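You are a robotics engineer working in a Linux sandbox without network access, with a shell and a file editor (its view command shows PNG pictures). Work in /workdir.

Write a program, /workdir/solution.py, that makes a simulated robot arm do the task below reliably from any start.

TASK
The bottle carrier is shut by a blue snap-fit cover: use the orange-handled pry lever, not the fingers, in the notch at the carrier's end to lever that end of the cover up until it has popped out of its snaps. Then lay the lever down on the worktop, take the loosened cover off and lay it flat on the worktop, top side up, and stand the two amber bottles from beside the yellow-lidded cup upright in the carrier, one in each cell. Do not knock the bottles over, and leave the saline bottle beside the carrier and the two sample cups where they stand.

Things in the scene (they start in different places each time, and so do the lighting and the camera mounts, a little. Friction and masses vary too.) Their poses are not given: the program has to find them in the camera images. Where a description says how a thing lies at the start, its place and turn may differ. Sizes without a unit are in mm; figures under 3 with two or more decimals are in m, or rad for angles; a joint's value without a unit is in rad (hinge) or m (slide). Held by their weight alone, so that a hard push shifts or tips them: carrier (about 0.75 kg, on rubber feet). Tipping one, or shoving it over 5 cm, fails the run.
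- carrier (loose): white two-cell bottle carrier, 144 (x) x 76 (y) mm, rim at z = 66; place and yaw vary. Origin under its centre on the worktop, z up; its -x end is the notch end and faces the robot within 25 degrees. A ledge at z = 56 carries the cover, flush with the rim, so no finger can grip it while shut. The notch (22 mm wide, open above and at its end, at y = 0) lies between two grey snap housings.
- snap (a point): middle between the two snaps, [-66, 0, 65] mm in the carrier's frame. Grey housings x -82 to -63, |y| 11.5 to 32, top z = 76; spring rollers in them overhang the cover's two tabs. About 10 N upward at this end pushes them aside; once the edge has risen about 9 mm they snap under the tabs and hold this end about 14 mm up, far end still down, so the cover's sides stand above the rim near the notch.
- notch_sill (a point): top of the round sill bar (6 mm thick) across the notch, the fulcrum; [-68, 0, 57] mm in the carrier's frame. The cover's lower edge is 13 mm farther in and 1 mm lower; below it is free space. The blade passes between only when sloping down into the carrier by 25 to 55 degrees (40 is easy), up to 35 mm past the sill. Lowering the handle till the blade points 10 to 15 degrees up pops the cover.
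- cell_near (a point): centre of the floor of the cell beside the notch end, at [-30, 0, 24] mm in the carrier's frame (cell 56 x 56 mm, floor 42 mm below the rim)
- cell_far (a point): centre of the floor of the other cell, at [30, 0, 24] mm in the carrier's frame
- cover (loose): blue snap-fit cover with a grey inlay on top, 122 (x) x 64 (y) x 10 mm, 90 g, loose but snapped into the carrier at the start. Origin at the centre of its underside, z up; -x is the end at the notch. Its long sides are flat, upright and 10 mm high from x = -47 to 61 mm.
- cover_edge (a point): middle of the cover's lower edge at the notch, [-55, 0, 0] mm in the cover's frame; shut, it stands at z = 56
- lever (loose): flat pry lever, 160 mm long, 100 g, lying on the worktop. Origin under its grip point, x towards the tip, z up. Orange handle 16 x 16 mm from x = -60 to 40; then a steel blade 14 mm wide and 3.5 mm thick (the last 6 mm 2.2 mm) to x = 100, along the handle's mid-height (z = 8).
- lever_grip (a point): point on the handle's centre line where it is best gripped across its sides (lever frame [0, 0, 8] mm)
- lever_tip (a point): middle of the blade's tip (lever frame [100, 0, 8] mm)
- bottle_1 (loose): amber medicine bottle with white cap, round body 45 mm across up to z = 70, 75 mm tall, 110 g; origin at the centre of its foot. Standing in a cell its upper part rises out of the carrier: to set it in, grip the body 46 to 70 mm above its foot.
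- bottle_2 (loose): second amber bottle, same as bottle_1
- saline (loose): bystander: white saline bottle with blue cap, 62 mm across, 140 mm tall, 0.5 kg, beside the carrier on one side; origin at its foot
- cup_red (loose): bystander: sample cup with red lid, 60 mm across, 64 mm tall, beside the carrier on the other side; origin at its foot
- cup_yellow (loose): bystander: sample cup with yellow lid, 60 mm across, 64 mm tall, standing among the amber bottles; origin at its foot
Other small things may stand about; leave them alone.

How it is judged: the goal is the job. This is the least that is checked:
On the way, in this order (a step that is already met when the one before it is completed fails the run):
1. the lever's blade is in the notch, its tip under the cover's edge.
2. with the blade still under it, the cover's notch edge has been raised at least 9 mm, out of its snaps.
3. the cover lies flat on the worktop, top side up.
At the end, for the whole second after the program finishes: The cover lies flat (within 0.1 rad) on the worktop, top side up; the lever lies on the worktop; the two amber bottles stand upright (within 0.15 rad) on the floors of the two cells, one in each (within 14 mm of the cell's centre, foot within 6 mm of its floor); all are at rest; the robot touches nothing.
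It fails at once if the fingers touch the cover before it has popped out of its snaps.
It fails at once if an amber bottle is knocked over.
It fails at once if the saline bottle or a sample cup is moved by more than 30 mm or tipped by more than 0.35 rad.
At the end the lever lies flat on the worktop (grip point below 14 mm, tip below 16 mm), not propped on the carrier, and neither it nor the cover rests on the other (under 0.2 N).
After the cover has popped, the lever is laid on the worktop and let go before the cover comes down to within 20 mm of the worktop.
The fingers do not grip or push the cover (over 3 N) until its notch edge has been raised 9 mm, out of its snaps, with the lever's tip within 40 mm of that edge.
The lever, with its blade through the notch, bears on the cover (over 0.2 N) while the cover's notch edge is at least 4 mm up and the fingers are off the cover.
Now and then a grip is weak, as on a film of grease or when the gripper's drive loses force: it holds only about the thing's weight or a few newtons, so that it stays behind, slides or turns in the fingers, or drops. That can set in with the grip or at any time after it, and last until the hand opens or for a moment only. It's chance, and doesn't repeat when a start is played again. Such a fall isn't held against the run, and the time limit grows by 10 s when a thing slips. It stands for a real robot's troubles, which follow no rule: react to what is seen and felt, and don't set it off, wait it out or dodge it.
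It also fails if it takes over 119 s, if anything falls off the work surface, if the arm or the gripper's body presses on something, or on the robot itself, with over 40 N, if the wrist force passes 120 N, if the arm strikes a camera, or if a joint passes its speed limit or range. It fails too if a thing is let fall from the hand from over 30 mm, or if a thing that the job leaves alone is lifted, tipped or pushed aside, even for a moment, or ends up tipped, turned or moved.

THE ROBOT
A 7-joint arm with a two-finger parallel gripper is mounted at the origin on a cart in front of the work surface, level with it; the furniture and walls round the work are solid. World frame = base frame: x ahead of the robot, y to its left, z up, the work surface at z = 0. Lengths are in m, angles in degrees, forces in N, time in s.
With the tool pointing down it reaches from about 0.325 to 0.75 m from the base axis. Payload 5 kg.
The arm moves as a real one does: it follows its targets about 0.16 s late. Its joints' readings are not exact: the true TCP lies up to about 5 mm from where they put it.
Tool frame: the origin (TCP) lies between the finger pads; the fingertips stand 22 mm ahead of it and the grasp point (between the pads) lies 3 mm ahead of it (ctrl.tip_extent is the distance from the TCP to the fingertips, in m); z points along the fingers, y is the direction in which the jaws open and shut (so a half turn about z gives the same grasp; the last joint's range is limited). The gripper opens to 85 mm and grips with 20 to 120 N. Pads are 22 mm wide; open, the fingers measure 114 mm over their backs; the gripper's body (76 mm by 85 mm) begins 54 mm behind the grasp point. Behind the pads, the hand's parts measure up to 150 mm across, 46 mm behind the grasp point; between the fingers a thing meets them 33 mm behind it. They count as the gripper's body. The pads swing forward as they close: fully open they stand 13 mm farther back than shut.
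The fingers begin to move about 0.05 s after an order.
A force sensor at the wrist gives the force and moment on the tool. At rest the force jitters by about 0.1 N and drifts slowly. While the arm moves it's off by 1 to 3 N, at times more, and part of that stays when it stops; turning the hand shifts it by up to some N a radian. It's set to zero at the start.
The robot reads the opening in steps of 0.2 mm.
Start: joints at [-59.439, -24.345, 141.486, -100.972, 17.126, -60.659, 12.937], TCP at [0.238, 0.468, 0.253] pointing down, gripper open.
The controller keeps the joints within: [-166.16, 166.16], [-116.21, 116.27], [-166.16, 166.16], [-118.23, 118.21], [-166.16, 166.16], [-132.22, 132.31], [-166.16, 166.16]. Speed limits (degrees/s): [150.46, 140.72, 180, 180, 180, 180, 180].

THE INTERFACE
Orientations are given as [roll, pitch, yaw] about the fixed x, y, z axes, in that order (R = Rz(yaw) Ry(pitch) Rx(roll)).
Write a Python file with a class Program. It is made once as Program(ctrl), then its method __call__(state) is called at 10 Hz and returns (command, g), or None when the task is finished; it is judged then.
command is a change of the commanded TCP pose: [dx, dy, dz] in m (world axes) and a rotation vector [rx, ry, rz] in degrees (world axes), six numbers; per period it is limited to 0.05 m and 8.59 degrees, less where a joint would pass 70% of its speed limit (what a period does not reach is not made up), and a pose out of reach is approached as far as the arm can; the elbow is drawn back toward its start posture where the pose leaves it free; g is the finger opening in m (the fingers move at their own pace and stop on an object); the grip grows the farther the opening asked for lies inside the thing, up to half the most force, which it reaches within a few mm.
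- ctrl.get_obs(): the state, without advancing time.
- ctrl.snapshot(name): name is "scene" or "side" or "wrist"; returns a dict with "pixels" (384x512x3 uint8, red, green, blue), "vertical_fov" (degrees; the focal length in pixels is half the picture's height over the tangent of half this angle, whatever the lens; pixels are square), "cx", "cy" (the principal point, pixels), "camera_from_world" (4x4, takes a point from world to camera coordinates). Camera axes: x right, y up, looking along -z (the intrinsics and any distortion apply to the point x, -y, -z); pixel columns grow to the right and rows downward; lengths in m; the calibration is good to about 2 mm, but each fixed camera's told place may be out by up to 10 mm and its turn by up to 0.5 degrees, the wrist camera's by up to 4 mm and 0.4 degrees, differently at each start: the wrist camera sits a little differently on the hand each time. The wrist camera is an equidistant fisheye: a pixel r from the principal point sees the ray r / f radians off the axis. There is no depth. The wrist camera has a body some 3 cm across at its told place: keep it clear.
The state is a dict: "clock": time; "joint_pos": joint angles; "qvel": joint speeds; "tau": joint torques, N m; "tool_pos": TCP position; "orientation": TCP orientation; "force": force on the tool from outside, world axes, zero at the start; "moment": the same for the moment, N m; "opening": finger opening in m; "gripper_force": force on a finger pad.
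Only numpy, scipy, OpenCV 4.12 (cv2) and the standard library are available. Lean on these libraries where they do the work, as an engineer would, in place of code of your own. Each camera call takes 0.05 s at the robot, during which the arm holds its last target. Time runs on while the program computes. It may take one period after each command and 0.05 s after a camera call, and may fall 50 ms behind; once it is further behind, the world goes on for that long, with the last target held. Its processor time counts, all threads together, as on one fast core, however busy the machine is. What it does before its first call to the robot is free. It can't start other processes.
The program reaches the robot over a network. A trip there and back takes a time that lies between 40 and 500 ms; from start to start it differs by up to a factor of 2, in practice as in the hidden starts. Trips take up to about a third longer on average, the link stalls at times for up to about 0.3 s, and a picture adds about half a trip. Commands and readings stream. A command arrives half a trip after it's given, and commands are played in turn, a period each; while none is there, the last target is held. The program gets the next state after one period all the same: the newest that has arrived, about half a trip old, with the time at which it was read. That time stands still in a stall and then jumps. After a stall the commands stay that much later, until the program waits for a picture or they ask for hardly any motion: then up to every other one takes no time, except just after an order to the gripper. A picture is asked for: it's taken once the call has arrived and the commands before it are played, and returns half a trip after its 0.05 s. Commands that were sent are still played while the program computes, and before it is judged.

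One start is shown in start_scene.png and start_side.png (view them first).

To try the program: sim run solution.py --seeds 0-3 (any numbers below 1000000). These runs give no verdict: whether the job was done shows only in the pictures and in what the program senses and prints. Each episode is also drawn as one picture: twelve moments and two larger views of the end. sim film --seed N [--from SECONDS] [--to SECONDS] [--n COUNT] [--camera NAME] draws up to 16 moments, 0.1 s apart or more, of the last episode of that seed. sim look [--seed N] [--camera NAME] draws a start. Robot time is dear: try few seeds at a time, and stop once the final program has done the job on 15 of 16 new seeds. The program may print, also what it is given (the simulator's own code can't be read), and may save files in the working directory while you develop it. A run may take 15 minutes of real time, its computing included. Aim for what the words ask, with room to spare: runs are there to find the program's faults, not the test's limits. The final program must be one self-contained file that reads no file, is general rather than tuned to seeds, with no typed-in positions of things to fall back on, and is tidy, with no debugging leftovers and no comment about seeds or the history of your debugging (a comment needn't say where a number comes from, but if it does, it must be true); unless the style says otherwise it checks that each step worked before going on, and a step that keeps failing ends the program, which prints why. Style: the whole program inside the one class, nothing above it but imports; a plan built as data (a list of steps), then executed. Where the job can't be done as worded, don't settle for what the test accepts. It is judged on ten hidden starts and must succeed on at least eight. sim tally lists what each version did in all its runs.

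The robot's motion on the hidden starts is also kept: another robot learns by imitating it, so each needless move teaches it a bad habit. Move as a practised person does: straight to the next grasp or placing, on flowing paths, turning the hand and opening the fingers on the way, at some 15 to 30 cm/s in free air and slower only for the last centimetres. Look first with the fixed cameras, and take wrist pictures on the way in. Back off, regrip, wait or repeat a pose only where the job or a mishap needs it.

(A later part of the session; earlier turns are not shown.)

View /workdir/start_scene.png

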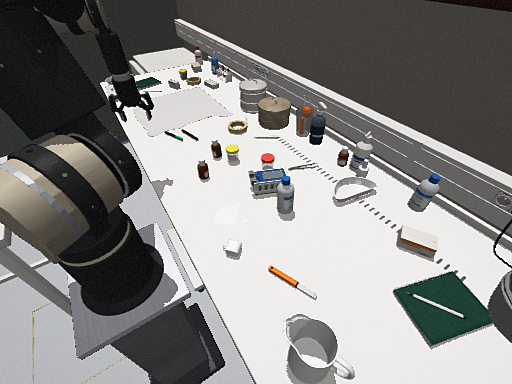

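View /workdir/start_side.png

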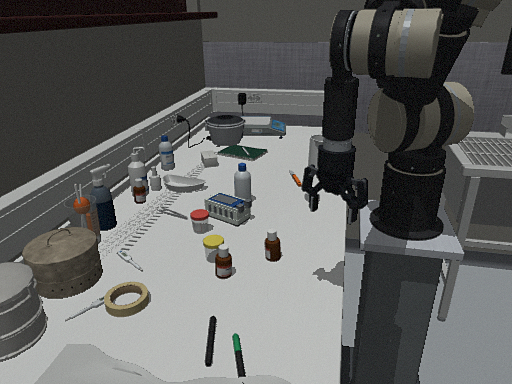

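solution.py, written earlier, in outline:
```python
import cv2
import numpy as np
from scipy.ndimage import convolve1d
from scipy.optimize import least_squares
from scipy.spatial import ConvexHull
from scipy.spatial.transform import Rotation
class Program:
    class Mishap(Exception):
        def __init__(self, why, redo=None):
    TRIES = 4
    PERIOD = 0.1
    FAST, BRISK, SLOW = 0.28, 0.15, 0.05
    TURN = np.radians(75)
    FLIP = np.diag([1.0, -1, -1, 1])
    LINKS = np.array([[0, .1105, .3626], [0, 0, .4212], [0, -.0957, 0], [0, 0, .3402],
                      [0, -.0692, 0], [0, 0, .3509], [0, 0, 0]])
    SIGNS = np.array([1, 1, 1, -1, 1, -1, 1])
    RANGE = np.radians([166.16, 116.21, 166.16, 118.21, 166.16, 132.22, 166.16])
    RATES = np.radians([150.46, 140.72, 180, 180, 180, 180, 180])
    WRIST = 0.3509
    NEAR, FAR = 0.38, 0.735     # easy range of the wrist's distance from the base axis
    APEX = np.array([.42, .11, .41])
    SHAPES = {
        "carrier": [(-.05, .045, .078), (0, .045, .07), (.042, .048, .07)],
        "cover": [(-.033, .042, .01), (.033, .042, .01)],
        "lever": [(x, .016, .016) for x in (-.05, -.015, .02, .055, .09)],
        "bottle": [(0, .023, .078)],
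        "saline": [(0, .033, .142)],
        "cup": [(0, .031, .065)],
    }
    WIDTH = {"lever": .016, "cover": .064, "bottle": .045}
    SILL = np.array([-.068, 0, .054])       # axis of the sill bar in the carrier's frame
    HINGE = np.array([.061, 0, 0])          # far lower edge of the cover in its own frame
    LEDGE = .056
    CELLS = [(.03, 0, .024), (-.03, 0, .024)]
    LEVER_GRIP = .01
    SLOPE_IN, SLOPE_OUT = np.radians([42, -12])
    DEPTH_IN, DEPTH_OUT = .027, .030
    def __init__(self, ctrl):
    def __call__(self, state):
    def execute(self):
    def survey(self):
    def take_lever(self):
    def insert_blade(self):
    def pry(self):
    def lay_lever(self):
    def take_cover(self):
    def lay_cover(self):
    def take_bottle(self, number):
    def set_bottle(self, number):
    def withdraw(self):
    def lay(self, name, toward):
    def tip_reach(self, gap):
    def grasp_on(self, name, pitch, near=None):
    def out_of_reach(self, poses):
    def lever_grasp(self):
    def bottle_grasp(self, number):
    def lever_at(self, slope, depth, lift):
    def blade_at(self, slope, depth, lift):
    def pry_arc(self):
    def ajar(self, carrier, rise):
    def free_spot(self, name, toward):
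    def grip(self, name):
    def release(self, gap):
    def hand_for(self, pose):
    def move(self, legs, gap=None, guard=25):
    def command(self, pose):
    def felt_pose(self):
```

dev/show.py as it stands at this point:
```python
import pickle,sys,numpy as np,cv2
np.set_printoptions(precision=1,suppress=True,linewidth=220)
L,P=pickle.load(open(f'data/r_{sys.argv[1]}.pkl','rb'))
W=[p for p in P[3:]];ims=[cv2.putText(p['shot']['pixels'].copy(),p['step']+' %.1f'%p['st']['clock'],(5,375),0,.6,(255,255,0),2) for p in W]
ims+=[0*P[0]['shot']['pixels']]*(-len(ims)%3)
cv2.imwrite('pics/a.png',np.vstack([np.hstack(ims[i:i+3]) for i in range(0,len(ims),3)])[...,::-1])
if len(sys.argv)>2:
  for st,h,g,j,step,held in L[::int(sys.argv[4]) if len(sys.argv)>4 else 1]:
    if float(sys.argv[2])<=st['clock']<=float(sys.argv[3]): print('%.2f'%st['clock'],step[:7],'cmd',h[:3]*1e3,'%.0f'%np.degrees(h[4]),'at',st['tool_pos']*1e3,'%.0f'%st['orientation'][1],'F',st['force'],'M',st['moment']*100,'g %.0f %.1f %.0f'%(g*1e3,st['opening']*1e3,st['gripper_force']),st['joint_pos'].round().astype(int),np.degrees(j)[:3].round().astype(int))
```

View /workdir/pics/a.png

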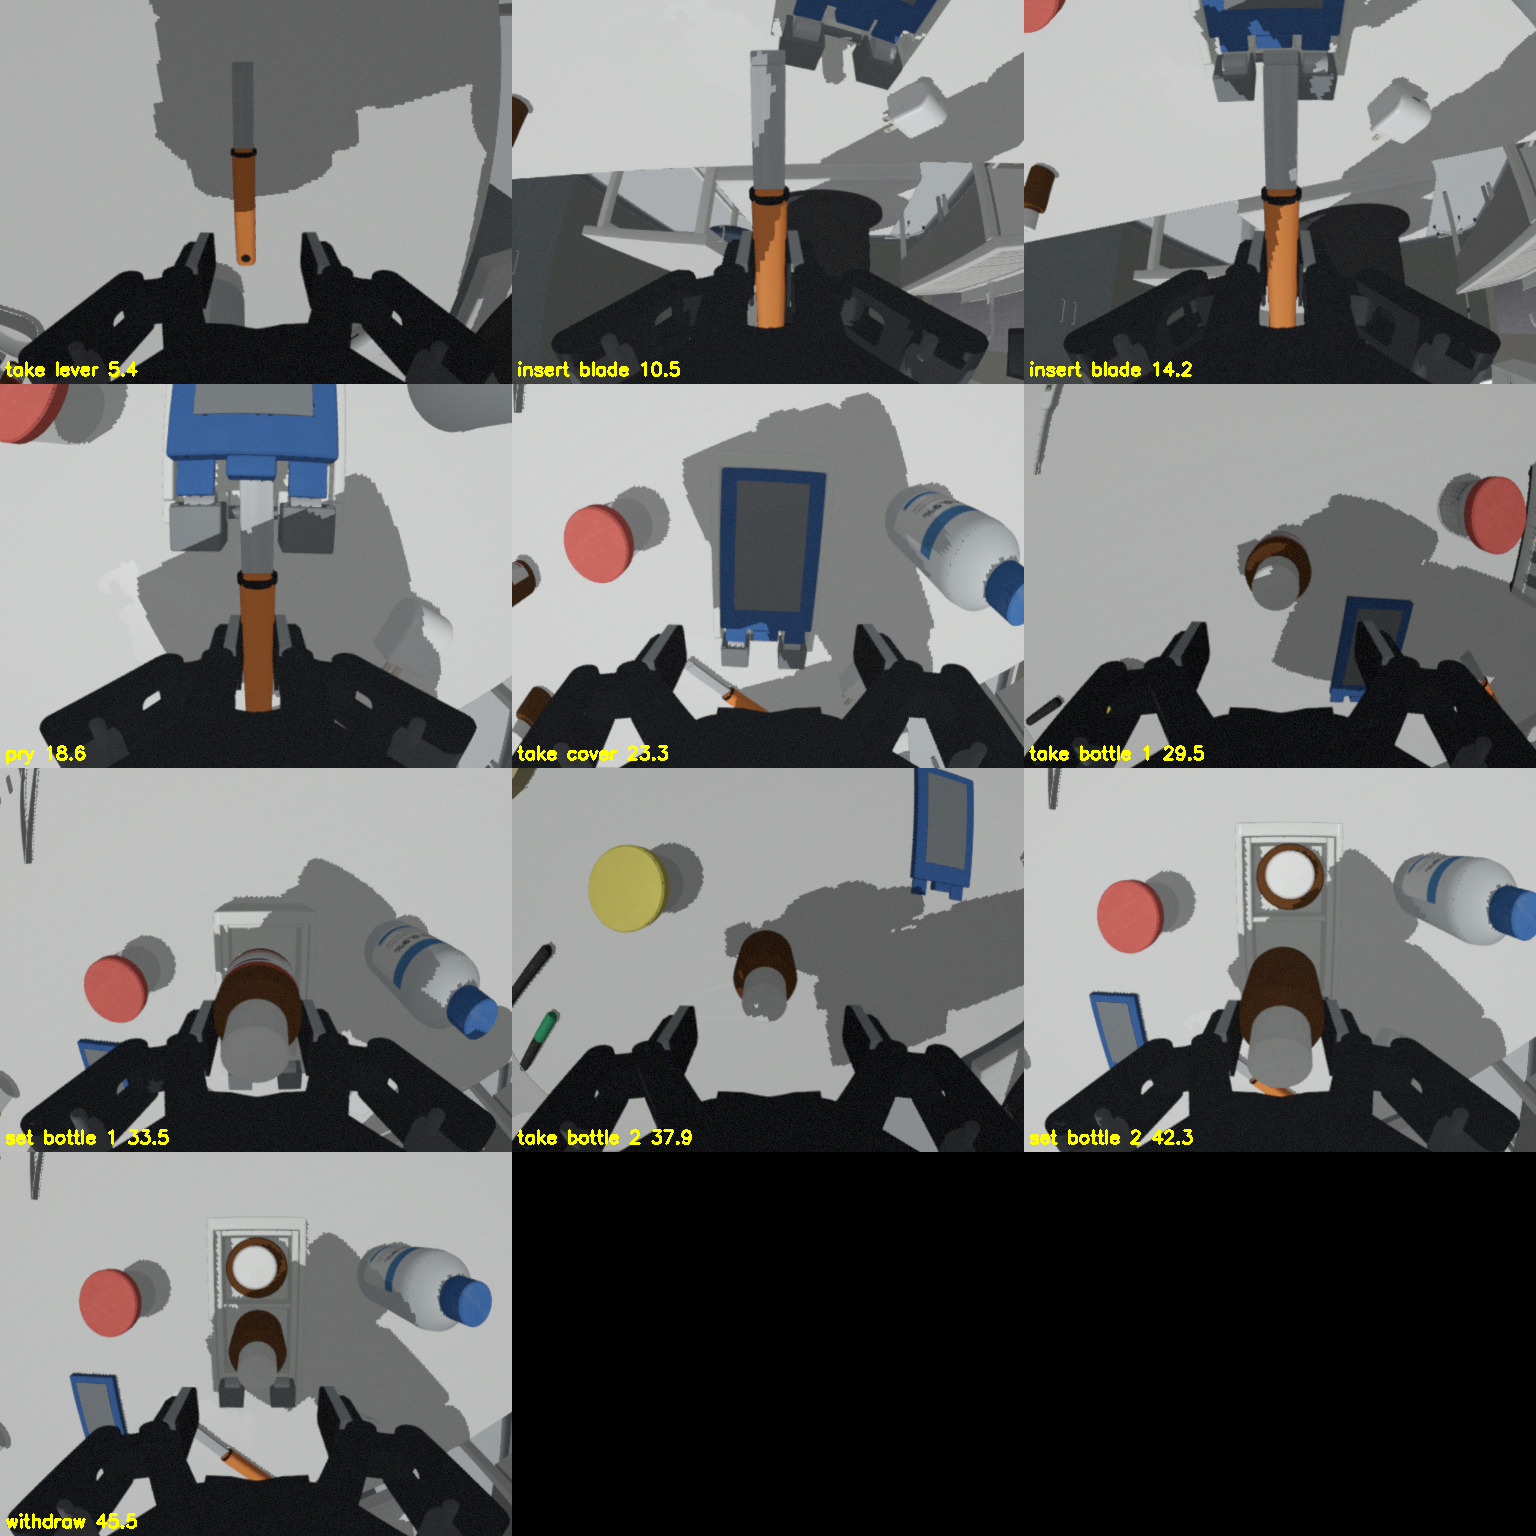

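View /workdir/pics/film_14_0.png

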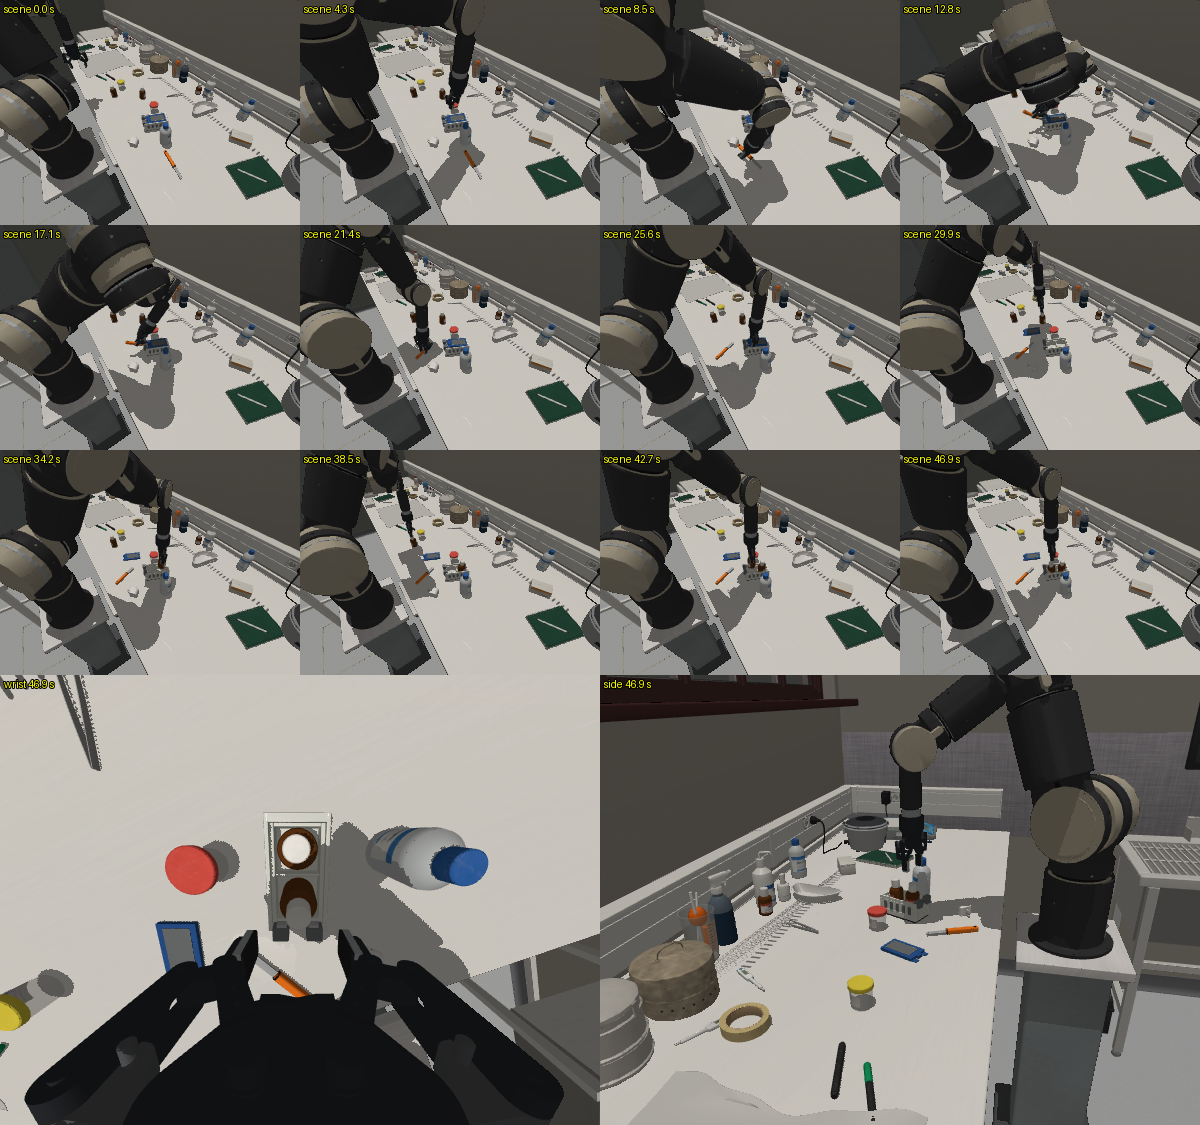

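```bash
cd /workdir; cat > dev/ld.py <<'E'
import sys,time,pickle,numpy as np,cv2;sys.path.insert(0,'.')
from solution import Program
np.set_printoptions(precision=2,suppress=True,linewidth=200)
class Ctl: tip_extent=.022
def load(tag): return pickle.load(open(f'data/r_{tag}.pkl','rb'))
def restore(q):
    p=Program(Ctl());p.state=q['st'];p.at={k:v.copy() for k,v in q['at'].items()}
    for k in('in_hand','held','mount','camera','table','hand'): setattr(p,k,q[k])
    v=p.develop(q['name'],q['shot'])
    if q['name']=='wrist' and p.camera is not None: v['hand']=np.linalg.inv(v['from_world'])@p.camera
    return p,v
E
cat > dev/t5.py <<'E'
exec(open('dev/ld.py').read())
L,P=load('1f0e5');ims=[]
p,v=restore(P[3]);g=p.find_lever(v,p.at['lever'][:2],.12);pose,_=p.fit_lever(v,g);T=p.frame(pose)
r,gr,b=cv2.split(v['pixels'])
rear=(r-b,*p.outline([((-59.3,4,14.3),(-59.3,-4,14.3))],1),.03);tip=(-r,*p.outline([((100,-5,9.1),(100,5,9.1))],1),.02)
sides=(r-b,*p.outline([((-54,-8,12),(32,-8,12)),((32,8,12),(-54,8,12))],4),.03)
T,m=p.fit(v,T,[rear,tip,sides],[.01,.01,.01,0,0,.05]);print(p.pose(T)*1e3,m)
def prof(v,T,a,b,n=61):
    X=np.linspace(a,b,n)/1e3;uv=p.project(v,p.apply(T,X)).astype('f4');return np.c_[X*1e3,cv2.remap(v['raw'],uv[None],None,1)[0]]
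print(prof(v,T,(33,0,16),(43,0,16),21).T);print(prof(v,T,(-57,0,16),(-45,0,16),25).T);print(prof(v,T,(0,-10,12),(0,10,12),41).T)
def crop(v,T,k=5):
    im=cv2.resize(v['raw'].astype('u1'),None,fx=k,fy=k,interpolation=cv2.INTER_CUBIC);im=(255*(im/255)**.7).astype('u1')
    for _,pts,_,_ in p.lever_parts(v,True)+p.lever_parts(v,False):
        for u in p.project(v,p.apply(T,pts)): cv2.circle(im,(int((u[0]+.5)*k),int((u[1]+.5)*k)),1,(0,255,0),-1)
    return im[150:1400,1080:1480]
ims.append(crop(v,T))
Hg=p.frame(P[4]['at']['lever'])@np.linalg.inv(P[4]['in_hand']);G=np.linalg.inv(Hg)@T;G[1,3]=0
for k in(4,5,6):
    q,w=restore(P[k]);ims.append(crop(w,w['hand']@G))
cv2.imwrite('pics/a.png',np.hstack(ims)[...,::-1])
E
python3 dev/t5.py; python3 dev/show.py 1f0e5 20 47 2| cut -c1-150; python3 dev/t5.py >/dev/null
```

View /workdir/pics/a.png

```text
[  437.49  -305.51     2.72     0.       0.   -1697.36] [np.float64(1.0), np.float64(1.0), np.float64(1.0)]
[[ 33.    33.5   34.    34.5   35.    35.5   36.    36.5   37.    37.5   38.    38.5   39.    39.5   40.    40.5   41.    41.5   42.    42.5   43.  ]
 [  0.     0.     0.     0.     0.     0.     0.     0.     0.     0.     0.     0.     0.     0.     0.     0.     0.     0.     0.     0.     0.  ]
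 [ 16.    16.    16.    16.    16.    16.    16.    16.    16.    16.    16.    16.    16.    16.    16.    16.    16.    16.    16.    16.    16.  ]
 [102.37 101.72 101.97 100.52  92.08  62.07  32.63  17.04  15.87  13.02   6.88  25.74  47.68  71.94  93.04  98.22  96.56  92.5   83.56  77.56  75.55]
 [ 57.24  57.25  57.02  55.65  50.94  32.68  17.12  15.46  16.57  13.84   6.75  18.79  29.56  40.06  51.21  54.06  54.51  56.18  62.07  68.16  74.14]
 [ 27.3   24.62  25.86  27.65  25.97  14.61   7.3   14.67  14.93  12.12   6.88  14.33  19.05  22.25  25.75  26.94  29.53  36.94  51.43  64.66  76.11]]
[[-57.   -56.5  -56.   -55.5  -55.   -54.5  -54.   -53.5  -53.   -52.5  -52.   -51.5  -51.   -50.5  -50.   -49.5  -49.   -48.5  -48.   -47.5  -47.   -46.5  -46.   -45.5  -45.  ]
 [  0.     0.     0.     0.     0.     0.     0.     0.     0.     0.     0.     0.     0.     0.     0.     0.     0.     0.     0.     0.     0.     0.     0.     0.     0.  ]
 [ 16.    16.    16.    16.    16.    16.    16.    16.    16.    16.    16.    16.    16.    16.    16.    16.    16.    16.    16.    16.    16.    16.    16.    16.    16.  ]
 [177.23 177.89 178.47 163.12 145.28 112.5   74.28  48.88  32.05  23.45  24.54  24.75  23.68  22.74  23.66  24.34  24.14  23.97  37.22  49.55  85.81 121.69 148.39 172.65 179.52]
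 [111.64 109.59 107.7   96.93  84.77  66.75  46.56  33.86  26.16  23.21  25.91  27.27  26.45  25.42  24.77  24.12  25.05  25.97  29.97  33.63  52.5   71.3   87.72 102.95 106.9 ]
 [ 66.03  60.89  56.11  49.75  43.22  37.37  31.75  27.81  25.2   24.89  27.59  28.8   27.81  26.78  26.8   26.55  25.08  23.66  25.97  28.11  32.27  36.42  43.64  51.02  53.46]]
[[  0.     0.     0.     0.     0.     0.     0.     0.     0.     0.     0.     0.     0.     0.     0.     0.     0.     0.     0.     0.     0.     0.     0.     0.     0.     0.     0.     0.
    0.     0.     0.     0.     0.     0.     0.     0.     0.     0.     0.     0.     0.  ]
 [-10.    -9.5   -9.    -8.5   -8.    -7.5   -7.    -6.5   -6.    -5.5   -5.    -4.5   -4.    -3.5   -3.    -2.5   -2.    -1.5   -1.    -0.5    0.     0.5    1.     1.5    2.     2.5    3.     3.5
    4.     4.5    5.     5.5    6.     6.5    7.     7.5    8.     8.5    9.     9.5   10.  ]
 [ 12.    12.    12.    12.    12.    12.    12.    12.    12.    12.    12.    12.    12.    12.    12.    12.    12.    12.    12.    12.    12.    12.    12.    12.    12.    12.    12.    12.
   12.    12.    12.    12.    12.    12.    12.    12.    12.    12.    12.    12.    12.  ]
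 [173.59 174.02 173.97 156.57 134.24 111.17 104.29 101.16  99.27  98.5   98.36  99.   102.08 102.71 100.18 100.04 101.26 104.   105.31 104.62 102.   102.   101.66 101.   101.   102.5  104.91 102.84
  101.62 100.94 100.28  99.25  98.06  98.72 101.84 109.12 143.5  162.91 173.19 175.25 174.78]
 [175.99 175.76 175.01 150.26 117.27  81.    65.7   57.85  55.29  52.76  51.45  52.1   55.11  56.    54.09  52.09  53.54  59.    59.    57.62  55.    56.38  55.97  54.    54.    56.25  59.91  57.84
   56.25  54.94  54.28  52.5   50.25  52.88  62.53  79.75 132.   160.34 174.19 176.25 176.19]
 [174.12 174.54 173.1  144.31 106.24  64.71  42.12  29.55  26.32  22.54  19.6   18.25  24.24  25.42  20.28  20.07  23.12  30.    30.66  27.91  22.    24.06  24.31  22.88  20.25  23.12  30.    30.
   28.88  26.75  24.12  20.75  17.5   22.75  38.81  64.31 122.75 155.78 173.12 174.5  175.  ]]
20.12 lay lev cmd [333.9  29.2  81. ] 8 at [341.7   5.6 112.4] 6 F [ 1.4 -2.3 -0.3] M [ -6.  -13.2  -1.1] g 8 14.3 59 [  12   27   -5 -118    6  -41  
20.32 lay lev cmd [331.6  34.4  51.1] 9 at [337.2  14.6 113. ] 7 F [ 1.3 -0.8 -1.2] M [ -5.3 -12.7  -0.1] g 8 14.3 59 [  13   27   -4 -118    4  -42  
20.52 lay lev cmd [331.4  34.8  33.5] 9 at [331.9  26.4  89.3] 8 F [-0.2 -2.2 -0.7] M [  1.  -17.4   0.3] g 8 14.3 59 [  18   31   -5 -118    4  -39  
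20.73 lay lev cmd [331.4  34.8  26.6] 9 at [327.   33.5  57.7] 10 F [-0.4 -0.3 -3.8] M [  6.9 -16.5  -1.8] g 8 14.3 59 [  21   36   -6 -118    5  -36 
20.93 lay lev cmd [331.4  34.8  24.9] 9 at [325.8  34.1  36.5] 10 F [-0.4 -1.1 -2.9] M [  4.2 -16.5   0.1] g 8 14.3 59 [  21   40   -6 -118    6  -33 
21.09 lay lev cmd [331.4  34.8  24.9] 9 at [327.3  34.2  29.4] 10 F [ 1.3 -0.5 -1.4] M [  3.4 -18.1  -0.3] g 32 14.3 59 [  21   41   -6 -118    6  -31
21.32 take co cmd [331.4  34.8  26.5] 9 at [330.1  34.9  25.9] 9 F [ 0.5 -0.2 -0.2] M [  4.7 -13.2  -0.6] g 32 20.4 0 [  21   41   -6 -118    6  -31  
21.52 take co cmd [332.5  34.2  41.1] 9 at [330.5  35.   24.9] 9 F [ 0.4  0.4 -0.3] M [  4.1 -12.2  -1. ] g 32 32.1 0 [  21   41   -6 -118    6  -31  
21.73 take co cmd [345.6  27.2  71.3] 9 at [330.5  35.2  25.3] 9 F [ 0.7  0.  -0.3] M [  5.  -14.6  -1.2] g 85 32.1 0 [  21   41   -6 -118    6  -31  
21.93 take co cmd [376.7  10.2 104.3] 8 at [330.1  34.6  36. ] 10 F [0.8 0.9 1. ] M [  4.3 -11.4  -1.4] g 85 32.1 0 [  22   40   -7 -117    6  -33  -1
22.11 take co cmd [417.9 -12.5 125. ] 8 at [340.7  32.2  61.5] 9 F [ 0.7 -0.8  0.3] M [ 4.5 -8.7 -1.8] g 85 50.3 0 [  21   37   -8 -115    6  -37  -11
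22.15 take co cmd [463.9 -37.6 135. ] 7 at [345.2  30.5  68.5] 9 F [ 0.3  0.4 -1.7] M [  6.5 -10.4  -1.8] g 85 56.4 0 [  21   37   -8 -114    6  -39  
22.52 take co cmd [500.1 -57.4 141.9] 7 at [395.5   0.2 116.7] 8 F [ 0.1 -0.4 -0.3] M [ -5.2 -10.    0.3] g 85 85.0 0 [  14   35   -9 -104    6  -50  
22.73 take co cmd [510.4 -63.  143.8] 7 at [427.4 -12.6 128.5] 8 F [-0.9 -0.8  2.2] M [ -0.5 -10.8  -0.2] g 85 85.0 0 [  9  35  -6 -99   5 -54   2] [-
23.37 take co cmd [507.8 -61.6 138.5] 7 at [510.  -63.7 145.1] 7 F [ 1.3 -0.8  0.4] M [-10.7 -11.8  -0.7] g 78 85.0 0 [-10  37  12 -88  -5 -62  24] [-
23.57 take co cmd [499.2 -57.1 120.4] 7 at [509.1 -61.8 143.9] 7 F [ 1.7 -1.4 -0.2] M [-11.3 -11.4  -1. ] g 78 85.0 0 [-11  37  13 -89  -6 -62  25] [-
23.77 take co cmd [493.2 -53.9 102.7] 7 at [506.5 -57.7 137.1] 8 F [ 1.1 -0.3  0.8] M [ -6.1 -12.2  -2.2] g 78 78.0 0 [-14  36  18 -91  -8 -61  28] [-
23.97 take co cmd [492.5 -53.6  91.5] 7 at [500.4 -56.6 124.9] 7 F [ 1.6 -1.9 -0.3] M [-8.6 -9.2 -0.5] g 78 78.0 0 [-17  35  22 -95 -11 -59  31] [-14 
24.06 take co cmd [492.5 -53.6  86. ] 7 at [496.8 -54.6 116.5] 7 F [ 0.1 -0.5 -1.5] M [-8.4 -9.7 -0.3] g 78 78.0 0 [-18  35  25 -98 -13 -57  33] [-15 
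24.36 take co cmd [492.5 -53.6  85.4] 7 at [491.5 -51.8  95.2] 8 F [ 0.1 -1.  -0.2] M [ -5.6 -13.5  -1. ] g 56 78.0 0 [ -23   36   31 -102  -18  -54  
24.57 take co cmd [492.5 -53.6  85.4] 7 at [491.5 -53.2  89.6] 7 F [ 1.2 -1.1  0. ] M [ -8.3 -12.3  -1.6] g 56 78.0 0 [ -25   36   33 -103  -20  -54  
24.77 take co cmd [492.5 -53.6  85.4] 7 at [491.8 -51.8  85.9] 7 F [ 0.  -1.1 -0.7] M [ -5.8 -11.5  -0.3] g 56 75.6 0 [ -27   37   36 -105  -21  -53  
24.95 lay cov cmd [492.5 -53.6  88.4] 7 at [491.9 -53.   84.9] 7 F [-4.   2.7 18.2] M [ 91.5 101.2  15. ] g 56 62.0 67 [ -28   37   38 -105  -23  -53 
25.18 lay cov cmd [492.4 -53.2 101.9] 7 at [491.8 -53.   85. ] 7 F [-4.6  1.5 16.6] M [ 65.5 109.3  11.3] g 56 62.0 66 [ -30   37   40 -106  -24  -54 
25.38 lay cov cmd [489.1 -39.8 119. ] 7 at [491.8 -53.   85.2] 7 F [-2.1 -0.1  8.4] M [18.1 52.7  7.6] g 56 62.0 64 [ -31   37   42 -107  -25  -54   4
25.57 lay cov cmd [478.8   2.5 123.1] 5 at [491.3 -52.9  89.5] 8 F [ 1.4 -1.6 -1.9] M [ -7.4 -11.3  -0.7] g 56 62.0 65 [ -32   36   43 -107  -25  -55 
25.77 lay cov cmd [465.8  55.5 119.7] 4 at [491.2 -51.  103.9] 7 F [ 1.1 -1.   0.3] M [-11.1 -10.4  -0. ] g 56 62.0 65 [ -33   34   45 -107  -24  -56 
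25.97 lay cov cmd [453.  108.1 112.2] 3 at [486.9 -34.5 119.3] 7 F [ 0.3 -2.1  0.3] M [-15.   -9.8  -1.2] g 56 62.0 65 [ -33   32   47 -109  -23  -56 
26.15 lay cov cmd [441.3 155.6  95. ] 1 at [478.3   4.5 123.4] 6 F [ 2.2 -2.9 -1.4] M [-9.3 -8.4 -0.8] g 56 62.0 65 [ -29   29   47 -112  -22  -54   5
26.38 lay cov cmd [434.5 183.5  64.1] 1 at [464.9  64.  120.3] 4 F [ 1.7 -4.3 -0. ] M [-3.6 -5.2 -0.6] g 56 62.0 65 [ -21   28   45 -116  -22  -49   6
26.57 lay cov cmd [433.1 189.4  37.9] 1 at [452.3 116.3 111.9] 3 F [ 1.1 -1.9 -0.8] M [-4.3 -2.8 -1.5] g 56 62.0 65 [ -11   27   41 -117  -22  -46   6
26.77 lay cov cmd [433.1 189.4  26. ] 1 at [442.2 160.7  94.1] 1 F [-0.1 -1.6 -0.9] M [ 1.4 -1.  -2.2] g 56 62.0 65 [  -1   29   36 -117  -24  -42   7
26.92 lay cov cmd [433.1 189.4  22.1] 1 at [435.6 182.4  71.1] 1 F [ 0.6  0.7 -1.6] M [ 0.7 -0.3 -0.5] g 56 62.0 65 [   4   32   32 -117  -26  -38   7
27.16 lay cov cmd [433.1 189.4  21.6] 1 at [430.6 191.   37.6] 1 F [ 0.3 -2.  -1.1] M [-0.8 -2.6 -0.6] g 80 62.0 65 [   8   37   29 -117  -29  -34   8
27.38 lay cov cmd [433.1 189.4  21.6] 1 at [432.1 188.7  26.2] 1 F [ 1.  -1.1 -1.5] M [-3.7 -1.2 -1.5] g 80 62.0 65 [   9   38   27 -117  -30  -32   8
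27.57 lay cov cmd [433.1 189.4  21.6] 1 at [433.3 189.5  23.6] 1 F [ 0.6 -0.7 -0.4] M [-2.7 -1.3 -2.4] g 80 62.5 47 [   9   39   27 -117  -31  -32   8
27.77 take bo cmd [433.1 189.4  27.9] 1 at [432.6 189.9  21.9] 1 F [ 0.5 -1.1 -0.2] M [-4.  -2.7 -1.6] g 80 79.9 0 [   9   39   27 -117  -31  -32   81
27.98 take bo cmd [437.8 193.4  50.2] 1 at [432.5 189.9  21.5] 1 F [ 0.3 -1.  -0.2] M [-4.  -2.7 -0.8] g 80 79.9 0 [   9   39   27 -117  -31  -32   81
28.18 take bo cmd [461.1 210.4  78. ] 0 at [432.5 189.9  21.6] 1 F [ 0.9 -1.1 -0.3] M [-3.6 -4.3 -0.8] g 75 79.9 0 [   9   39   27 -117  -31  -32   81
28.38 take bo cmd [500.9 228.3 103.9] 0 at [430.8 190.5  28.3] 1 F [ 1.3 -0.9 -0.3] M [-4.3 -3.5 -1.9] g 75 79.9 0 [   9   38   28 -117  -30  -33   80
28.42 take bo cmd [545.2 232.4 123.5] 0 at [431.5 191.   32. ] 1 F [-1.2 -1.6  0.4] M [-4.7 -2.2 -0.4] g 75 79.9 0 [   8   37   28 -117  -29  -33   80
28.77 take bo cmd [570.2 230.4 131. ] 0 at [467.4 212.5  83.2] 0 F [-0.4 -0.9  0.9] M [-2.4 -4.8 -0.5] g 75 75.1 0 [   6   34   34 -110  -26  -44   76
28.97 take bo cmd [573.  230.  131.7] 0 at [493.4 225.9 101.7] 0 F [1.9 0.7 1.4] M [-3.1  2.4 -1.1] g 75 75.1 0 [   4   35   37 -104  -26  -50   74] [
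29.68 take bo cmd [574.  230.1 125.7] 0 at [572.4 229.5 132.4] 0 F [ 0.7 -1.  -0.5] M [-4.6 -3.2 -1.9] g 66 75.1 0 [ -5  42  50 -90 -34 -65  72] [-5 4
29.88 take bo cmd [576.2 230.2 106.8] 0 at [572.7 232.5 133.5] 0 F [ 0.9 -0.2 -0.3] M [-0.5 -2.6 -1.1] g 66 75.1 0 [ -5  42  51 -91 -35 -65  72] [-5 4
30.09 take bo cmd [577.1 230.3  86.5] 0 at [574.  230.5 127. ] 0 F [ 0.8 -1.4  0.7] M [-3.8 -3.7 -1.5] g 66 66.1 0 [ -7  43  54 -92 -37 -65  74] [-5 4
30.15 take bo cmd [577.1 230.3  71.9] 0 at [574.5 229.3 122.9] 0 F [-0.2 -1.5  0.9] M [-5.  -3.4 -0.9] g 66 66.1 0 [ -7  43  55 -92 -37 -65  74] [-5 4
30.50 take bo cmd [577.1 230.3  67.7] 0 at [574.1 230.7  93.2] 1 F [ 0.8 -0.8 -0.5] M [-2.8 -3.4 -1.6] g 66 66.1 0 [ -8  46  56 -93 -41 -64  77] [-5 4
30.70 take bo cmd [577.1 230.3  67.7] 0 at [577.6 231.2  85.8] 0 F [ 0.4 -0.4  0.5] M [-2.9 -4.9 -0.9] g 37 66.1 0 [ -9  47  57 -94 -43 -63  78] [-5 4
30.90 take bo cmd [577.1 230.3  67.7] 0 at [575.4 230.6  69.9] 1 F [ 0.7 -1.3 -0.3] M [-3.2 -4.6 -2.7] g 37 66.1 0 [ -9  49  57 -95 -45 -63  79] [-5 4
31.09 take bo cmd [577.1 230.3  67.7] 0 at [575.9 231.3  66.7] 1 F [ 0.9 -1.2 -0.3] M [-1.8 -3.6 -1.4] g 37 49.1 0 [-10  50  58 -95 -46 -63  80] [-5 4
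31.27 set bot cmd [577.1 230.3  74.1] 0 at [577.1 231.   68.6] 0 F [ 1.3 -0.8 -2. ] M [-4.2 -4.5 -0.5] g 37 41.6 61 [-11  50  59 -96 -47 -63  81] [-6 
31.49 set bot cmd [575.9 220.5  96.1] 0 at [576.6 230.8  67.7] 0 F [ 1.2 -1.5  4.9] M [-14.8 -21.3  -1.2] g 37 41.6 61 [-11  50  60 -96 -47 -64  81] [
31.70 set bot cmd [571.5 185.1 122.7] 0 at [576.1 230.9  68. ] 1 F [ 1.  -0.8 -1.7] M [-2.9 -3.4 -0.8] g 37 41.6 61 [-12  50  61 -96 -48 -64  82] [-12
31.82 set bot cmd [565.6 136.9 144.1] 0 at [575.6 230.7  71. ] 1 F [ 2.  -0.6 -1.6] M [-2.7 -6.4 -1.2] g 37 41.6 61 [-12  50  62 -96 -48 -65  82] [-18
32.09 set bot cmd [559.2  85.3 154.3] 0 at [573.3 216.9  99. ] 1 F [ 0.5  0.6 -2.3] M [ 2.8 -4.3 -0.6] g 37 41.6 61 [-15  47  64 -97 -45 -66  80] [-25
32.27 set bot cmd [552.7  32.1 159.4] 0 at [571.4 184.8 123.8] 0 F [ 1.6 -1.3 -2.4] M [ 0.5 -6.2 -2. ] g 37 41.6 61 [ -20   43   66 -100  -43  -67   7
32.48 set bot cmd [546.1 -21.1 162.5] 0 at [566.2 131.2 147.1] 0 F [1.6 1.2 2. ] M [-2.8 -3.  -1.8] g 37 41.6 61 [ -27   39   68 -103  -39  -66   75] 
32.70 set bot cmd [541.  -62.2 160.1] 0 at [559.1  74.5 157.6] 0 F [ 2.1 -0.3 -0.3] M [-1.4 -3.9 -1.4] g 37 41.6 61 [ -34   36   70 -107  -37  -65   7
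32.89 set bot cmd [539.6 -73.8 158.1] 0 at [552.3  23.4 162.1] 0 F [ 2.7 -2.8 -2.5] M [-2.5 -3.7 -0.8] g 37 41.6 61 [ -40   34   70 -108  -36  -64   6
33.56 set bot cmd [539.6 -73.8 155. ] 0 at [538.8 -71.4 157.7] 1 F [ 0.9 -1.2 -1.5] M [-2.6 -2.4 -2. ] g 37 41.6 61 [ -50   33   70 -110  -35  -63   5
33.76 set bot cmd [539.6 -73.8 144.2] 0 at [539.  -71.8 157.5] 1 F [ 0.9 -0.9 -1.7] M [-2.5 -2.6 -1. ] g 37 41.6 61 [ -50   33   70 -110  -35  -63   5
33.96 set bot cmd [539.6 -73.8 130. ] 0 at [539.3 -73.5 155.7] 0 F [ 0.8 -1.5 -0.6] M [-5.6 -4.3 -0.9] g 37 41.6 61 [ -50   33   70 -110  -35  -62   5
34.15 set bot cmd [539.6 -73.8 113.6] 0 at [539.  -73.9 146.2] 0 F [ 1.6 -1.4 -0.7] M [-3.2 -4.  -0.9] g 37 41.6 61 [ -50   34   69 -111  -36  -61   5
34.36 set bot cmd [539.6 -73.8  99.7] 0 at [538.7 -73.  131. ] 1 F [ 1.6 -1.1 -1.1] M [-4.5 -6.2 -2.6] g 37 41.6 61 [ -49   36   68 -112  -38  -60   5
34.56 set bot cmd [539.6 -73.8  94.2] 0 at [538.8 -73.2 115.7] 1 F [-0.7 -0.4 -0.9] M [-3.5 -3.8 -1.2] g 37 41.6 61 [ -48   37   66 -112  -40  -59   6
34.75 set bot cmd [539.6 -73.8  93.6] 0 at [538.5 -72.9 101.7] 1 F [ 1.2 -1.  -0.6] M [-4.3 -4.8 -1.8] g 62 41.6 61 [ -48   39   65 -113  -42  -57   6
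34.94 set bot cmd [539.6 -73.8  93.6] 0 at [538.5 -72.8  94.6] 1 F [ 0.9 -1.2 -2.1] M [-4.4 -4.8 -2.1] g 62 41.6 61 [ -47   39   65 -113  -43  -57   6
35.15 take bo cmd [539.6 -73.8 100. ] 0 at [539.1 -73.5  93.9] 0 F [ 1.2 -1.3 -0.4] M [-3.3 -4.2 -1.4] g 62 61.5 0 [ -47   39   65 -113  -43  -57   62
35.35 take bo cmd [539.2 -72.3 121.7] 0 at [539.1 -73.6  93.8] 0 F [ 0.9 -1.1  0. ] M [-3.6 -3.6 -1.2] g 62 62.0 0 [ -47   39   65 -113  -43  -57   62
35.56 take bo cmd [533.4 -53.3 140.8] 0 at [537.6 -72.   97.6] 1 F [ 1.3 -2.  -0.2] M [-5.1 -2.  -1.2] g 75 62.0 0 [ -47   39   65 -113  -42  -57   61
35.75 take bo cmd [519.8  -8.7 145.1] 0 at [538.2 -71.2 116.5] 1 F [ 1.  -0.7 -0.8] M [-7.2 -4.3 -1. ] g 75 62.0 0 [ -48   37   66 -112  -40  -59   60
35.94 take bo cmd [504.1  42.7 143.7] 0 at [535.5 -59.6 137.7] 0 F [ 1.4 -1.   1.1] M [-6.6 -7.1 -2.4] g 75 75.1 0 [ -48   34   68 -113  -37  -59   60
36.15 take bo cmd [488.4  94.1 141.9] 0 at [522.4 -18.1 144.6] 0 F [-1.  -1.5  0.1] M [-6.  -5.1 -2.1] g 75 75.1 0 [ -45   31   68 -115  -34  -58   64
36.33 take bo cmd [472.7 145.6 140. ] 0 at [509.3  26.5 144.4] 0 F [ 1.6 -3.  -0.6] M [-4.7 -3.7 -1.5] g 75 75.1 0 [ -39   29   66 -117  -32  -56   67
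36.55 take bo cmd [457.  197.  138.2] 0 at [491.6  84.6 143.3] 0 F [ 2.7 -2.3  0.1] M [-4.5 -4.8 -1. ] g 75 75.1 0 [ -29   27   61 -117  -29  -53   70
36.74 take bo cmd [441.3 248.4 136.3] 0 at [476.1 135.  141.7] 0 F [ 0.4 -0.3 -0.3] M [-4.2 -4.  -2.6] g 75 75.1 0 [ -21   26   58 -118  -28  -52   75
36.95 take bo cmd [425.6 299.9 134.5] 0 at [459.3 186.8 139.6] 0 F [ 1.7 -0.   0.2] M [-3.1 -3.  -1.1] g 75 75.1 0 [ -14   27   57 -117  -28  -51   80
37.16 take bo cmd [410.7 348.4 132.8] 0 at [443.6 238.8 137.6] 0 F [ 0.6 -1.1  0.3] M [-3.  -5.  -1.6] g 75 75.1 0 [  -8   28   58 -116  -29  -52   87
37.33 take bo cmd [402.9 374.1 131.8] 0 at [429.6 283.9 136. ] 0 F [ 2.5 -0.4  1.2] M [-4.7 -3.  -2.9] g 75 75.1 0 [  -3   29   58 -114  -31  -53   92
37.56 take bo cmd [402.  376.8 130.2] 0 at [411.7 339.3 133.5] 0 F [ 0.9 -1.5 -1.3] M [-0.2 -2.9 -0.6] g 75 75.1 0 [   4   32   58 -111  -33  -56   98
38.11 take bo cmd [401.9 375.3 117.7] 0 at [402.2 376.3 131.9] 0 F [ 0.6 -1.2  0.1] M [-4.8 -3.3 -2. ] g 66 75.1 0 [   7   34   59 -108  -34  -58  102
38.31 take bo cmd [401.9 374.1  97.4] 0 at [402.7 377.1 131.4] 0 F [ 1.3 -1.  -0. ] M [-4.  -5.8 -1.5] g 66 68.0 0 [   7   35   59 -108  -35  -58  103
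38.48 take bo cmd [401.9 373.9  79.9] 0 at [402.3 376.8 123. ] 0 F [ 0.7 -0.2  0.9] M [-2.8 -2.2 -1.1] g 66 66.1 0 [   7   35   59 -109  -36  -57  103
38.70 take bo cmd [401.9 373.9  70.7] 0 at [401.6 374.  101.1] 1 F [ 2.2 -1.5 -0.8] M [-5.6 -4.9 -3.2] g 66 66.1 0 [   8   37   58 -110  -38  -55  105
38.90 take bo cmd [401.9 373.9  69.7] 0 at [400.3 374.5  82.6] 1 F [ 0.6 -1.7  0.4] M [-3.  -3.9 -1.4] g 37 66.1 0 [   9   39   56 -110  -40  -53  106
39.10 take bo cmd [401.9 373.9  69.7] 0 at [400.4 374.5  72.1] 1 F [ 0.4 -0.1  0. ] M [-0.1 -2.7 -0.5] g 37 66.1 0 [   9   40   56 -111  -42  -52  107
39.30 take bo cmd [401.9 373.9  69.7] 0 at [401.3 374.5  70.1] 0 F [ 0.5 -1.1  0.4] M [-14.5   2.9  -0.9] g 37 46.7 0 [  10   41   55 -111  -42  -52  
39.51 set bot cmd [401.9 373.9  76.2] 0 at [401.8 374.7  70.5] 0 F [-4.  -3.  22.9] M [-57.1  91.5  -3.3] g 37 41.3 58 [  10   41   55 -111  -42  -52 
39.71 set bot cmd [404.1 362.8  96.1] 0 at [401.8 374.7  70.6] 0 F [-3.6 -2.9 21.2] M [-50.9  86.1  -0.4] g 37 41.3 58 [  10   41   55 -111  -42  -52 
39.90 set bot cmd [402.1 373.   73.2] 0 at [400.1 374.1  72.9] 1 F [ 1.5 -0.9 -1.2] M [-2.8 -3.6 -2.1] g 37 41.1 61 [   9   40   56 -111  -42  -52  10
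40.11 set bot cmd [405.5 355.5  91.7] 0 at [403.8 369.6  89.2] 0 F [ 0.  -2.1  0.4] M [-5.8 -1.5 -1.4] g 37 41.1 61 [   8   38   57 -111  -40  -53  10
40.30 set bot cmd [413.6 314.2 113.1] 0 at [403.3 371.   76.9] 1 F [-0.5  1.  -2.6] M [-2.1  1.2  0.3] g 37 41.1 61 [   9   40   56 -111  -41  -52  10
40.48 set bot cmd [423.5 263.  123.5] 0 at [395.6 364.8  76. ] 2 F [ 1.7 -1.  -2. ] M [ 4.7  1.5 -1.5] g 37 41.1 61 [   8   40   57 -111  -40  -53  10
40.67 set bot cmd [433.7 210.9 132.6] 0 at [409.9 333.  105.7] 1 F [ 1.3 -3.7 -2. ] M [-2.1 -5.1 -1.1] g 37 41.1 61 [   3   34   58 -114  -36  -52  10
40.90 set bot cmd [443.8 158.8 141.6] 0 at [423.  278.  123.6] 0 F [ 1.3 -0.9 -0.8] M [-3.2 -3.4 -0.4] g 37 41.1 61 [  -2   29   56 -116  -31  -50   9
41.10 set bot cmd [454.  106.7 150.7] 0 at [432.4 225.4 132.1] 0 F [-0.  -1.4  0.1] M [-4.3 -3.9 -1.9] g 37 41.1 61 [  -4   26   50 -117  -26  -49   8
41.29 set bot cmd [464.1  54.5 159.2] 0 at [441.5 177.  141.1] 0 F [ 1.5 -1.2 -0.8] M [-4.5 -4.  -1.3] g 37 41.1 61 [  -6   24   46 -117  -23  -48   7
41.48 set bot cmd [474.3   2.1 162.9] 0 at [450.2 129.6 148.8] 0 F [ 1.  -0.4 -3.8] M [-3.3 -2.8 -0.3] g 37 41.1 61 [ -11   22   44 -117  -20  -48   6
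41.71 set bot cmd [482.2 -38.6 160.1] 0 at [462.4  68.1 159.1] 0 F [ 2.2 -2.  -2.6] M [-3.2 -4.  -1.7] g 37 41.1 61 [ -18   21   43 -116  -19  -49   5
41.91 set bot cmd [484.5 -50.1 158.1] 0 at [472.9  15.6 164.9] 0 F [ 0.4 -3.2  0. ] M [-6.  -4.8 -0.7] g 37 41.1 61 [ -23   21   42 -115  -18  -51   5
42.42 set bot cmd [484.5 -50.1 155. ] 0 at [483.3 -47.8 157.7] 1 F [ 0.6 -1.1 -1.4] M [-3.9 -3.4 -1.9] g 37 41.1 61 [ -30   24   41 -112  -19  -51   4
42.64 set bot cmd [484.5 -50.1 144.2] 0 at [483.9 -48.6 158.2] 0 F [ 0.9 -1.3 -1. ] M [-4.6 -3.7 -1.4] g 37 41.1 61 [ -30   24   41 -112  -19  -51   4
42.81 set bot cmd [484.5 -50.1 130. ] 0 at [484.5 -49.6 157.4] 0 F [ 1.8 -0.5 -0.8] M [-2.6 -4.1 -1.1] g 37 41.1 61 [ -30   24   40 -112  -19  -51   4
43.04 set bot cmd [484.5 -50.1 113.6] 0 at [484.1 -50.1 146.8] 0 F [ 1.  -0.4 -0.6] M [-3.9 -3.8 -0.9] g 37 41.1 61 [ -29   25   40 -113  -20  -50   4
43.24 set bot cmd [484.5 -50.1  99.7] 0 at [483.5 -49.5 132.3] 1 F [ 0.3 -0.7 -0.4] M [-2.5 -4.4 -1.6] g 37 41.1 61 [ -29   26   39 -114  -22  -48   4
43.44 set bot cmd [484.5 -50.1  94.2] 0 at [483.7 -49.6 117. ] 1 F [ 0.8 -1.7 -1.6] M [-3.9 -3.  -1.4] g 37 41.1 61 [ -28   28   38 -114  -23  -46   4
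43.63 set bot cmd [484.5 -50.1  93.6] 0 at [483.3 -49.4 102.6] 1 F [ 1.4 -1.5 -1.1] M [-3.6 -3.7  0.6] g 62 41.1 61 [ -27   30   36 -115  -25  -44   4
43.81 set bot cmd [484.5 -50.1  93.6] 0 at [483.1 -49.1  95.1] 1 F [-1.5 -0.2  8.1] M [18.3 41.  -1.7] g 62 41.1 62 [ -26   31   36 -115  -25  -43   4
44.02 withdra cmd [484.5 -50.1  95. ] 0 at [484.2 -49.6  94.2] 0 F [ 1.3 -1.4  0.3] M [-5.8 -3.8 -2.1] g 62 59.3 0 [ -26   31   36 -115  -26  -43   48
44.24 withdra cmd [484.5 -50.1 107.9] 0 at [484.  -49.7  93.6] 0 F [ 1.1 -1.4  0. ] M [-6.1 -2.8 -0.7] g 62 62.0 0 [ -26   31   36 -115  -26  -43   48
44.43 withdra cmd [484.5 -50.1 132.2] 0 at [483.8 -49.7  93.3] 0 F [ 0.7 -1.  -0.2] M [-4.9 -3.1 -0.6] g 62 62.0 0 [ -26   31   36 -115  -26  -43   48
44.63 withdra cmd [484.5 -50.1 157.9] 0 at [482.1 -48.7  98.3] 1 F [ 1.8 -2.5 -1.2] M [-5.  -3.5 -0.4] g 62 62.0 0 [ -26   30   36 -115  -25  -44   48
44.84 withdra cmd [484.5 -50.1 177.9] 0 at [483.7 -49.6 120. ] 0 F [ 0.4 -0.2 -1.5] M [-4.6 -2.6 -0.3] g 62 62.0 0 [ -27   28   37 -114  -23  -46   46
45.04 withdra cmd [484.5 -50.1 183.6] 0 at [484.7 -50.5 146.6] 0 F [ 1.7 -1.6  1.3] M [-5.9 -2.9 -0.8] g 62 62.0 0 [ -29   25   39 -113  -20  -50   44
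```

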